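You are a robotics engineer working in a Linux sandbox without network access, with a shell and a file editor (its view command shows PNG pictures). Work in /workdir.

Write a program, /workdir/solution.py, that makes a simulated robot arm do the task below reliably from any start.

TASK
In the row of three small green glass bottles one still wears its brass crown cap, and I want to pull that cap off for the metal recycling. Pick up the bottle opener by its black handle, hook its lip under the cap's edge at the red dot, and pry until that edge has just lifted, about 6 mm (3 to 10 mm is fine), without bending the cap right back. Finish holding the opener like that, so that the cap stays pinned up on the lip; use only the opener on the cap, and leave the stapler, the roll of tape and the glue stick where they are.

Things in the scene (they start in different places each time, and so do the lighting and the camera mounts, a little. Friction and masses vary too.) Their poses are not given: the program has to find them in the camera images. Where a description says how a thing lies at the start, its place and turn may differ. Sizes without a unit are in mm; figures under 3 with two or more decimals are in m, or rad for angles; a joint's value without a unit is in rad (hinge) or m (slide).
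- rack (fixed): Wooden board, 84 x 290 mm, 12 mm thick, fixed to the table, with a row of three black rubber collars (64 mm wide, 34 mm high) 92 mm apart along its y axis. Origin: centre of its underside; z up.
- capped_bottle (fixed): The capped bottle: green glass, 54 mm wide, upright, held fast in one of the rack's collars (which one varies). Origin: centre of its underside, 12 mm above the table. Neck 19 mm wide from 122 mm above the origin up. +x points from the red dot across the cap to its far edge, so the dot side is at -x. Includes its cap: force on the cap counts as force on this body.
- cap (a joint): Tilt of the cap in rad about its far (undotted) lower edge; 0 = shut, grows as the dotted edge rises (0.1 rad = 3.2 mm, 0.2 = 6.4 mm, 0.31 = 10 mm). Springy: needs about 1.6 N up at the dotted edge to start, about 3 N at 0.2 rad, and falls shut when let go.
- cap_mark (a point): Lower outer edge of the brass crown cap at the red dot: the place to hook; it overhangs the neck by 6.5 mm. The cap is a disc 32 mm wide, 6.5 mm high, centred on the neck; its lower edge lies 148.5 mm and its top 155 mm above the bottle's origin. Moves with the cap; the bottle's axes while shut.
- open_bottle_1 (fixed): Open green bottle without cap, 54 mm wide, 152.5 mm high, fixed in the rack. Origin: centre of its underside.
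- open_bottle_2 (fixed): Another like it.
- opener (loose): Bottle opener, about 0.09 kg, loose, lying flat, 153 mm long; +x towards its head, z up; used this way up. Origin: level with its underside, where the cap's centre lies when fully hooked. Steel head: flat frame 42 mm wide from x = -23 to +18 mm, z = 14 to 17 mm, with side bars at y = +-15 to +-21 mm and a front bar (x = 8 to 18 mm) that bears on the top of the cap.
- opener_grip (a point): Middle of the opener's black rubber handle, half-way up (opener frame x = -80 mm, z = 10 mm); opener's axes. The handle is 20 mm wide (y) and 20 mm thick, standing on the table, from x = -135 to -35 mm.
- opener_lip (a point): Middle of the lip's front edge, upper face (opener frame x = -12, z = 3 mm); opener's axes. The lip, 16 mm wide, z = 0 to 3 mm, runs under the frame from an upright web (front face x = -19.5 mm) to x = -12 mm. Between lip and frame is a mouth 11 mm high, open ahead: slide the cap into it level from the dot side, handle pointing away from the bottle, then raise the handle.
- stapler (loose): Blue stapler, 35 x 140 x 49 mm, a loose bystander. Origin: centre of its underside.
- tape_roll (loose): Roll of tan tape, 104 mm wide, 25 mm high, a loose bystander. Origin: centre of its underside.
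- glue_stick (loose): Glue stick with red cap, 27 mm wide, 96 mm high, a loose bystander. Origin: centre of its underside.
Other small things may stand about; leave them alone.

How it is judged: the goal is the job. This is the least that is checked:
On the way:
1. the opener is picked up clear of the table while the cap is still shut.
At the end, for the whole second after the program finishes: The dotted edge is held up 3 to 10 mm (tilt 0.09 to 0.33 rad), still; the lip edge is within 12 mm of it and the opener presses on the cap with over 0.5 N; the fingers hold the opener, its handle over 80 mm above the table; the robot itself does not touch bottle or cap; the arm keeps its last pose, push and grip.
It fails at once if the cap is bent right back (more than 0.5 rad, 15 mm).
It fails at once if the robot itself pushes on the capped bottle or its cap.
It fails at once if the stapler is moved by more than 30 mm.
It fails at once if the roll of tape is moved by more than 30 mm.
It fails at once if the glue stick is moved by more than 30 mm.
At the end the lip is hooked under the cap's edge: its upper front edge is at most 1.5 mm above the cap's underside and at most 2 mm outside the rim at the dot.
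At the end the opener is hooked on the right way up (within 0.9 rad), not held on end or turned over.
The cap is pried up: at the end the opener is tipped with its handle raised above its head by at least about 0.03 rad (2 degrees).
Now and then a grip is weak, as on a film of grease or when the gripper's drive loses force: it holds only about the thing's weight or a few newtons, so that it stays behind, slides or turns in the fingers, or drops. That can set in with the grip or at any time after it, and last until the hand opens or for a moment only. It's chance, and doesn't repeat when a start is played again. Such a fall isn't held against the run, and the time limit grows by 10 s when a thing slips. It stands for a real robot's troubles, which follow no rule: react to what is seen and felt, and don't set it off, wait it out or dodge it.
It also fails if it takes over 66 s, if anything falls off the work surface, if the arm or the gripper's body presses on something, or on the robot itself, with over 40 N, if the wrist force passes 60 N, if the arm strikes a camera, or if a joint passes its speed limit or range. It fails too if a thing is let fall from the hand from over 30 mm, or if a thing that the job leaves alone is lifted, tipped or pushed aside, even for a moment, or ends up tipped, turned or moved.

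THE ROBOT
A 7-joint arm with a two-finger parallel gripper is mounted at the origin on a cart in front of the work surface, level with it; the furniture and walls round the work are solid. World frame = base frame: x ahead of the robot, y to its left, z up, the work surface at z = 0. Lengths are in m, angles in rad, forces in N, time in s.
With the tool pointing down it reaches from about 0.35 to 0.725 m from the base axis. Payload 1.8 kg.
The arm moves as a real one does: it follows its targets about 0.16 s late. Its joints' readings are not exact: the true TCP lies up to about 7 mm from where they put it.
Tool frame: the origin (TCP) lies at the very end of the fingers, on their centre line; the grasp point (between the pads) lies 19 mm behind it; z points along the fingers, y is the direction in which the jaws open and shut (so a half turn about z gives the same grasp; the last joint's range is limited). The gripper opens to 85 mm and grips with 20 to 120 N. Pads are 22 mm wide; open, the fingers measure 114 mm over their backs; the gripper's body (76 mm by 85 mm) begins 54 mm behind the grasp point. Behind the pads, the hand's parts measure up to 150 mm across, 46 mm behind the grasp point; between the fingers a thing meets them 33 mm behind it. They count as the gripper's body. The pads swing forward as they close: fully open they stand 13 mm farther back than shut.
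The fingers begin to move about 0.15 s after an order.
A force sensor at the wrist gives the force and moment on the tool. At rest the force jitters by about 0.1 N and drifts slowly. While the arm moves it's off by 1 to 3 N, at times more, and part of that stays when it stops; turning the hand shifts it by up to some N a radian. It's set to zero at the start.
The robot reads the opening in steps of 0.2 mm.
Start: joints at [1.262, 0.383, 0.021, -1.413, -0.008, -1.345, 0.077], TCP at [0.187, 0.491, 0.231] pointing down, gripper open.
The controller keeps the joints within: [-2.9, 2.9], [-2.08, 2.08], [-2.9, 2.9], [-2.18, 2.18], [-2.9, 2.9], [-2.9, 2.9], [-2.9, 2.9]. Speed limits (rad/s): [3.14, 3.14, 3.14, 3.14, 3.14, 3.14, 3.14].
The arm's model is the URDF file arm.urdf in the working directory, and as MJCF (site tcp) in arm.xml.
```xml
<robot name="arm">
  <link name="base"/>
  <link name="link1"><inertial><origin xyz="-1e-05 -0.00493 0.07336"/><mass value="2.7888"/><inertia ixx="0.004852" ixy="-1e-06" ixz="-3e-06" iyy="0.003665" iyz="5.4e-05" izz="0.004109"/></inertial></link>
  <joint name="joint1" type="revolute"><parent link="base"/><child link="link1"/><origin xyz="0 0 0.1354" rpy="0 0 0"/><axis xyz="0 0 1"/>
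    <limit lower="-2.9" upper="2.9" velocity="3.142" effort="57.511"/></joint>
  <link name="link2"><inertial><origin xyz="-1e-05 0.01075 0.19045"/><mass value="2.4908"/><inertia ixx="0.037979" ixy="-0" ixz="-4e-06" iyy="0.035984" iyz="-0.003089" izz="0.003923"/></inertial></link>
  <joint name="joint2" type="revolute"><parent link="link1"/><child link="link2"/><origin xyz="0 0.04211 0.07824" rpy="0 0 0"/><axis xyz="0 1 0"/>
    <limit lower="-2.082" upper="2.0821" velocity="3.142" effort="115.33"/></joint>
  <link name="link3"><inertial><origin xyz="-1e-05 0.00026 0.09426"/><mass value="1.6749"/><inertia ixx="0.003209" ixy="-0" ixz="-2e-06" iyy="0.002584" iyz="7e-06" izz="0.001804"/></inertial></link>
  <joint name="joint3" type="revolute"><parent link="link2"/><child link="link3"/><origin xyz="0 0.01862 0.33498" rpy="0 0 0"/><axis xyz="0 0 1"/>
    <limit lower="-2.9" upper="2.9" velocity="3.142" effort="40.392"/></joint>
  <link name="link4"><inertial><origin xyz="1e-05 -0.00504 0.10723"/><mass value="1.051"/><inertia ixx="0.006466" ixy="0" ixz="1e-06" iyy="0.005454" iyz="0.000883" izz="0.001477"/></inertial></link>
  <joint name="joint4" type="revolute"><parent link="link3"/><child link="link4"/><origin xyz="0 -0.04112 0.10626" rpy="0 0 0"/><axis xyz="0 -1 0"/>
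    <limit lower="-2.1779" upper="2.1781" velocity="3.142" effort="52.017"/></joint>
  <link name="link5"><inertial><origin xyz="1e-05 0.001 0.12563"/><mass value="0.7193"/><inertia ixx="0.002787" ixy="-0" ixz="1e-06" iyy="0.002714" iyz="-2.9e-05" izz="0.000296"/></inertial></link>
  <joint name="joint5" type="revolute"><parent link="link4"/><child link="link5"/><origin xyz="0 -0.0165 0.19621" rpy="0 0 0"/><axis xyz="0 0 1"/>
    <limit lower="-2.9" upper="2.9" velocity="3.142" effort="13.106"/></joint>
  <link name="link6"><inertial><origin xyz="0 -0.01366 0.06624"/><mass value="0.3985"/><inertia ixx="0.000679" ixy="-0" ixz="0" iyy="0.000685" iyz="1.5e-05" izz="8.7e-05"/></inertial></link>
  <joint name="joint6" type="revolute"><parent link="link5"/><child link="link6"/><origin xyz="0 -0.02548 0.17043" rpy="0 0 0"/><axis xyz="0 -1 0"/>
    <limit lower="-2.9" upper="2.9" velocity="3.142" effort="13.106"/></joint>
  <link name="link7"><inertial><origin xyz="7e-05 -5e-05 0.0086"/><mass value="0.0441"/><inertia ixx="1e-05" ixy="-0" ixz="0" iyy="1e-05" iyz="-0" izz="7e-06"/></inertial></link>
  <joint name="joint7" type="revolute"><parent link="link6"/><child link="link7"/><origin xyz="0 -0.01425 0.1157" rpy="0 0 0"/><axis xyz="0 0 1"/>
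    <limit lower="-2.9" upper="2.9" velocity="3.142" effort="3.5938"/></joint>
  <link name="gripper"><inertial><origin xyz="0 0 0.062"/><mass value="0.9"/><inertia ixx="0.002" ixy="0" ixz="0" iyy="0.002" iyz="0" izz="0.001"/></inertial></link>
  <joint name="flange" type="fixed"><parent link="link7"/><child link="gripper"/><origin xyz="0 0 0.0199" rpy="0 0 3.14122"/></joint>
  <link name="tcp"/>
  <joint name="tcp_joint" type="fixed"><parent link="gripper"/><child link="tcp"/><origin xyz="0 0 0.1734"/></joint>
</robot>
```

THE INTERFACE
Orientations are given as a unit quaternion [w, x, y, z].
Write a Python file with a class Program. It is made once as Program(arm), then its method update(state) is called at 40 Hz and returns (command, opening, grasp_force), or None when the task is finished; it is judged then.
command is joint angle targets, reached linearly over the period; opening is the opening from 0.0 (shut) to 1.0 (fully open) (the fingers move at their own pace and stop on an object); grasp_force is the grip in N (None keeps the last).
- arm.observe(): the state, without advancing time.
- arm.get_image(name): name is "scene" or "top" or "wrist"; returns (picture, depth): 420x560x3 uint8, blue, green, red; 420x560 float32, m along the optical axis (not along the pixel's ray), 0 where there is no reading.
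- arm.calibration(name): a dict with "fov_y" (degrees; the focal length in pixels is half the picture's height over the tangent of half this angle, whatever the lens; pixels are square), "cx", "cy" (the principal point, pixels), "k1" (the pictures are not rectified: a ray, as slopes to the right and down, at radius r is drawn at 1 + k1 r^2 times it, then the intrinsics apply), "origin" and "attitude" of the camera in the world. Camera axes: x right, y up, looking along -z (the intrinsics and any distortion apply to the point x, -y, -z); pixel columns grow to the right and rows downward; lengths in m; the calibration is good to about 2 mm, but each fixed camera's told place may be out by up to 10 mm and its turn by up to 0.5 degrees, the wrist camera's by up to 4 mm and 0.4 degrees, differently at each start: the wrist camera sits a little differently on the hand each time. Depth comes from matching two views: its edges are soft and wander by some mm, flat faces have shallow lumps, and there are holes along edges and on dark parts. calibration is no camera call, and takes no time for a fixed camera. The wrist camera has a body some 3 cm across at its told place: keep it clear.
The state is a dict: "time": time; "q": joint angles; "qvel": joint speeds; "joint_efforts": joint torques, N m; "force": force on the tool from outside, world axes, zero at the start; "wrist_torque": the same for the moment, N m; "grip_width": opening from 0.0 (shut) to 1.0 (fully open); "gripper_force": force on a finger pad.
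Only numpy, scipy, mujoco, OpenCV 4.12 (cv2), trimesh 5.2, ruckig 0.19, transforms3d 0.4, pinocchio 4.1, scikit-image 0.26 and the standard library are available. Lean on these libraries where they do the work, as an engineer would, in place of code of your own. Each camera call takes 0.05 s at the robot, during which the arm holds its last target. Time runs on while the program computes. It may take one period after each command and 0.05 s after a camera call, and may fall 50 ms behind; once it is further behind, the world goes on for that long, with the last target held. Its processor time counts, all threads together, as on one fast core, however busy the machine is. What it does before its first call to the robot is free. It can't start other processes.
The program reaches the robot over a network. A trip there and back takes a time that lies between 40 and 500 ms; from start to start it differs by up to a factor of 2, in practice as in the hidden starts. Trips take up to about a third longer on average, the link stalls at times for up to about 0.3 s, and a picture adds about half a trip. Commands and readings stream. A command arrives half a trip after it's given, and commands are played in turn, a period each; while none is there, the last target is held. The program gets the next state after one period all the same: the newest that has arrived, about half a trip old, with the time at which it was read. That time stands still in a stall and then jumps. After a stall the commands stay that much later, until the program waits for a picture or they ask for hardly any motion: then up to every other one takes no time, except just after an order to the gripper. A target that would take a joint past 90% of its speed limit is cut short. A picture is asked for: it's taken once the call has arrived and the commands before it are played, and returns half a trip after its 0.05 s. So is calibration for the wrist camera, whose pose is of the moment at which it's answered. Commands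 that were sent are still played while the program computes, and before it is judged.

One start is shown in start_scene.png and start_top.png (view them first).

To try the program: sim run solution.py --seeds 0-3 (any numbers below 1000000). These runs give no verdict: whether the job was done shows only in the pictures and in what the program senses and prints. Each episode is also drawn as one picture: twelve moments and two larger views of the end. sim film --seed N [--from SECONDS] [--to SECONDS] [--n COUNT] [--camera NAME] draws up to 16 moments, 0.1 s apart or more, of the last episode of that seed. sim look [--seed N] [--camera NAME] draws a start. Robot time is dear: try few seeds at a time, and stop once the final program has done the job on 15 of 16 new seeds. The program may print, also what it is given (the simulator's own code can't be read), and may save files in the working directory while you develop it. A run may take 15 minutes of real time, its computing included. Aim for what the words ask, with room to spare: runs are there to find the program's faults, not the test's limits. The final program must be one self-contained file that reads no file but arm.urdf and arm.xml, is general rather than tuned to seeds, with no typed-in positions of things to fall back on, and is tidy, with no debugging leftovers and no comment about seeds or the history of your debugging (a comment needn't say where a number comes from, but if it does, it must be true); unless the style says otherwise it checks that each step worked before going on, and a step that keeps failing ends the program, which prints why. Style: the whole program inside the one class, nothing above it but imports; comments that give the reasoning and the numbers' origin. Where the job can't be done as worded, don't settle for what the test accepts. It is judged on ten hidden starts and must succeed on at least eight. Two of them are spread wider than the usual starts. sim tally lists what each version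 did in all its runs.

View /workdir/start_scene.png

View /workdir/start_top.png

```bash
cd /workdir; ls -la; cat arm.xml; sim --help; nproc; python -V
```

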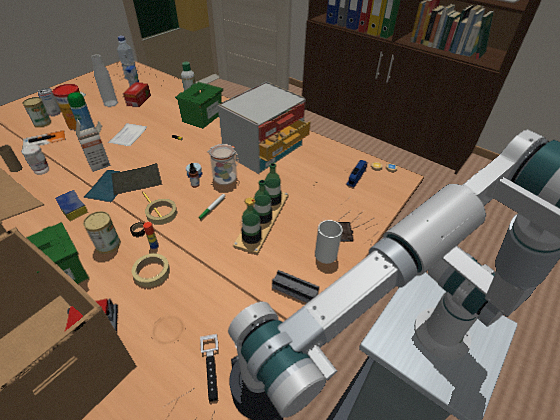

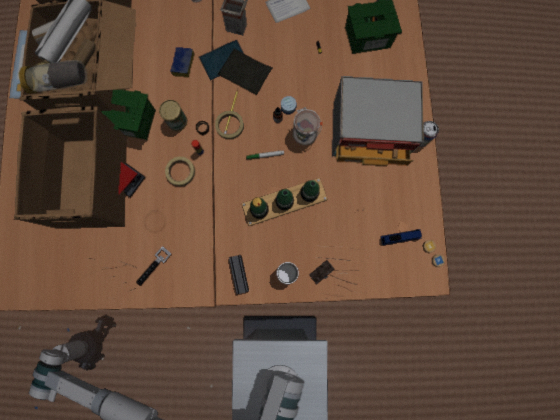

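```text
total 816
drwxr-xr-x  3 agent agent   4096 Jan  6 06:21 .
drwxr-xr-x 23 root  root    4096 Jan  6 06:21 ..
-rw-r--r--  1 agent agent   3451 Jan  1  1970 arm.urdf
-rw-r--r--  1 agent agent   2390 Jan  1  1970 arm.xml
drwxr-xr-x  2 agent agent   4096 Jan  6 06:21 pics
-rw-r--r--  1 agent agent 448524 Jan  1  1970 start_scene.png
-rw-r--r--  1 agent agent 361440 Jan  1  1970 start_top.png
<mujoco model="arm">
  <compiler angle="radian" eulerseq="XYZ"/>
  <worldbody>
    <body name="link1" pos="0 0 0.1354" euler="0 0 0">
      <joint name="joint1" axis="0 0 1" range="-2.9 2.9" armature="0.254"/>
      <inertial pos="-1e-05 -0.00493 0.07336" mass="2.7888" fullinertia="0.004852 0.003665 0.004109 -1e-06 -3e-06 5.4e-05"/>
      <body name="link2" pos="0 0.04211 0.07824" euler="0 0 0">
        <joint name="joint2" axis="0 1 0" range="-2.082 2.0821" armature="0.477"/>
        <inertial pos="-1e-05 0.01075 0.19045" mass="2.4908" fullinertia="0.037979 0.035984 0.003923 -0 -4e-06 -0.003089"/>
        <body name="link3" pos="0 0.01862 0.33498" euler="0 0 0">
          <joint name="joint3" axis="0 0 1" range="-2.9 2.9" armature="0.111"/>
          <inertial pos="-1e-05 0.00026 0.09426" mass="1.6749" fullinertia="0.003209 0.002584 0.001804 -0 -2e-06 7e-06"/>
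          <body name="link4" pos="0 -0.04112 0.10626" euler="0 0 0">
            <joint name="joint4" axis="0 -1 0" range="-2.1779 2.1781" armature="0.12"/>
            <inertial pos="1e-05 -0.00504 0.10723" mass="1.051" fullinertia="0.006466 0.005454 0.001477 0 1e-06 0.000883"/>
            <body name="link5" pos="0 -0.0165 0.19621" euler="0 0 0">
              <joint name="joint5" axis="0 0 1" range="-2.9 2.9" armature="0.0252"/>
              <inertial pos="1e-05 0.001 0.12563" mass="0.7193" fullinertia="0.002787 0.002714 0.000296 -0 1e-06 -2.9e-05"/>
              <body name="link6" pos="0 -0.02548 0.17043" euler="0 0 0">
                <joint name="joint6" axis="0 -1 0" range="-2.9 2.9" armature="0.0246"/>
                <inertial pos="0 -0.01366 0.06624" mass="0.3985" fullinertia="0.000679 0.000685 8.7e-05 -0 0 1.5e-05"/>
                <body name="link7" pos="0 -0.01425 0.1157" euler="0 0 0">
                  <joint name="joint7" axis="0 0 1" range="-2.9 2.9" armature="0.00252"/>
                  <inertial pos="7e-05 -5e-05 0.0086" mass="0.0441" fullinertia="1e-05 1e-05 7e-06 -0 0 -0"/>
                  <body name="gripper" pos="0 0 0.0199" euler="0 0 3.14122">
                    <inertial pos="0 0 0.062" mass="0.9" diaginertia="0.002 0.002 0.001"/>
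                    <site name="tcp" pos="0 0 0.1734"/>
                  </body>
                </body>
              </body>
            </body>
          </body>
        </body>
      </body>
    </body>
  </worldbody>
</mujoco>usage: sim [-h] {run,look,film,tally} ...

positional arguments:
  {run,look,film,tally}

options:
  -h, --help            show this help message and exit
4
Python 3.13.15
```

```bash
cd /workdir; for c in run look film tally; do sim $c --help; done; sim look --seed 1 --camera top; sim look --seed 1 --camera wrist; ls pics
```

```text
usage: sim run [-h] [--seeds SEEDS] [--film] program

positional arguments:
  program

options:
  -h, --help     show this help message and exit
  --seeds SEEDS
  --film
usage: sim look [-h] [--seed SEED] [--camera CAMERA]

options:
  -h, --help       show this help message and exit
  --seed SEED
  --camera CAMERA
usage: sim film [-h] [--seed SEED] [--from START] [--to STOP] [--n N]
                [--camera CAMERA]

options:
  -h, --help       show this help message and exit
  --seed SEED
  --from START
  --to STOP
  --n N
  --camera CAMERA
usage: sim tally [-h] [program]

positional arguments:
  program

options:
  -h, --help  show this help message and exit
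picture: /workdir/pics/look_1.png
picture: /workdir/pics/look_2.png
look_1.png
look_2.png
```

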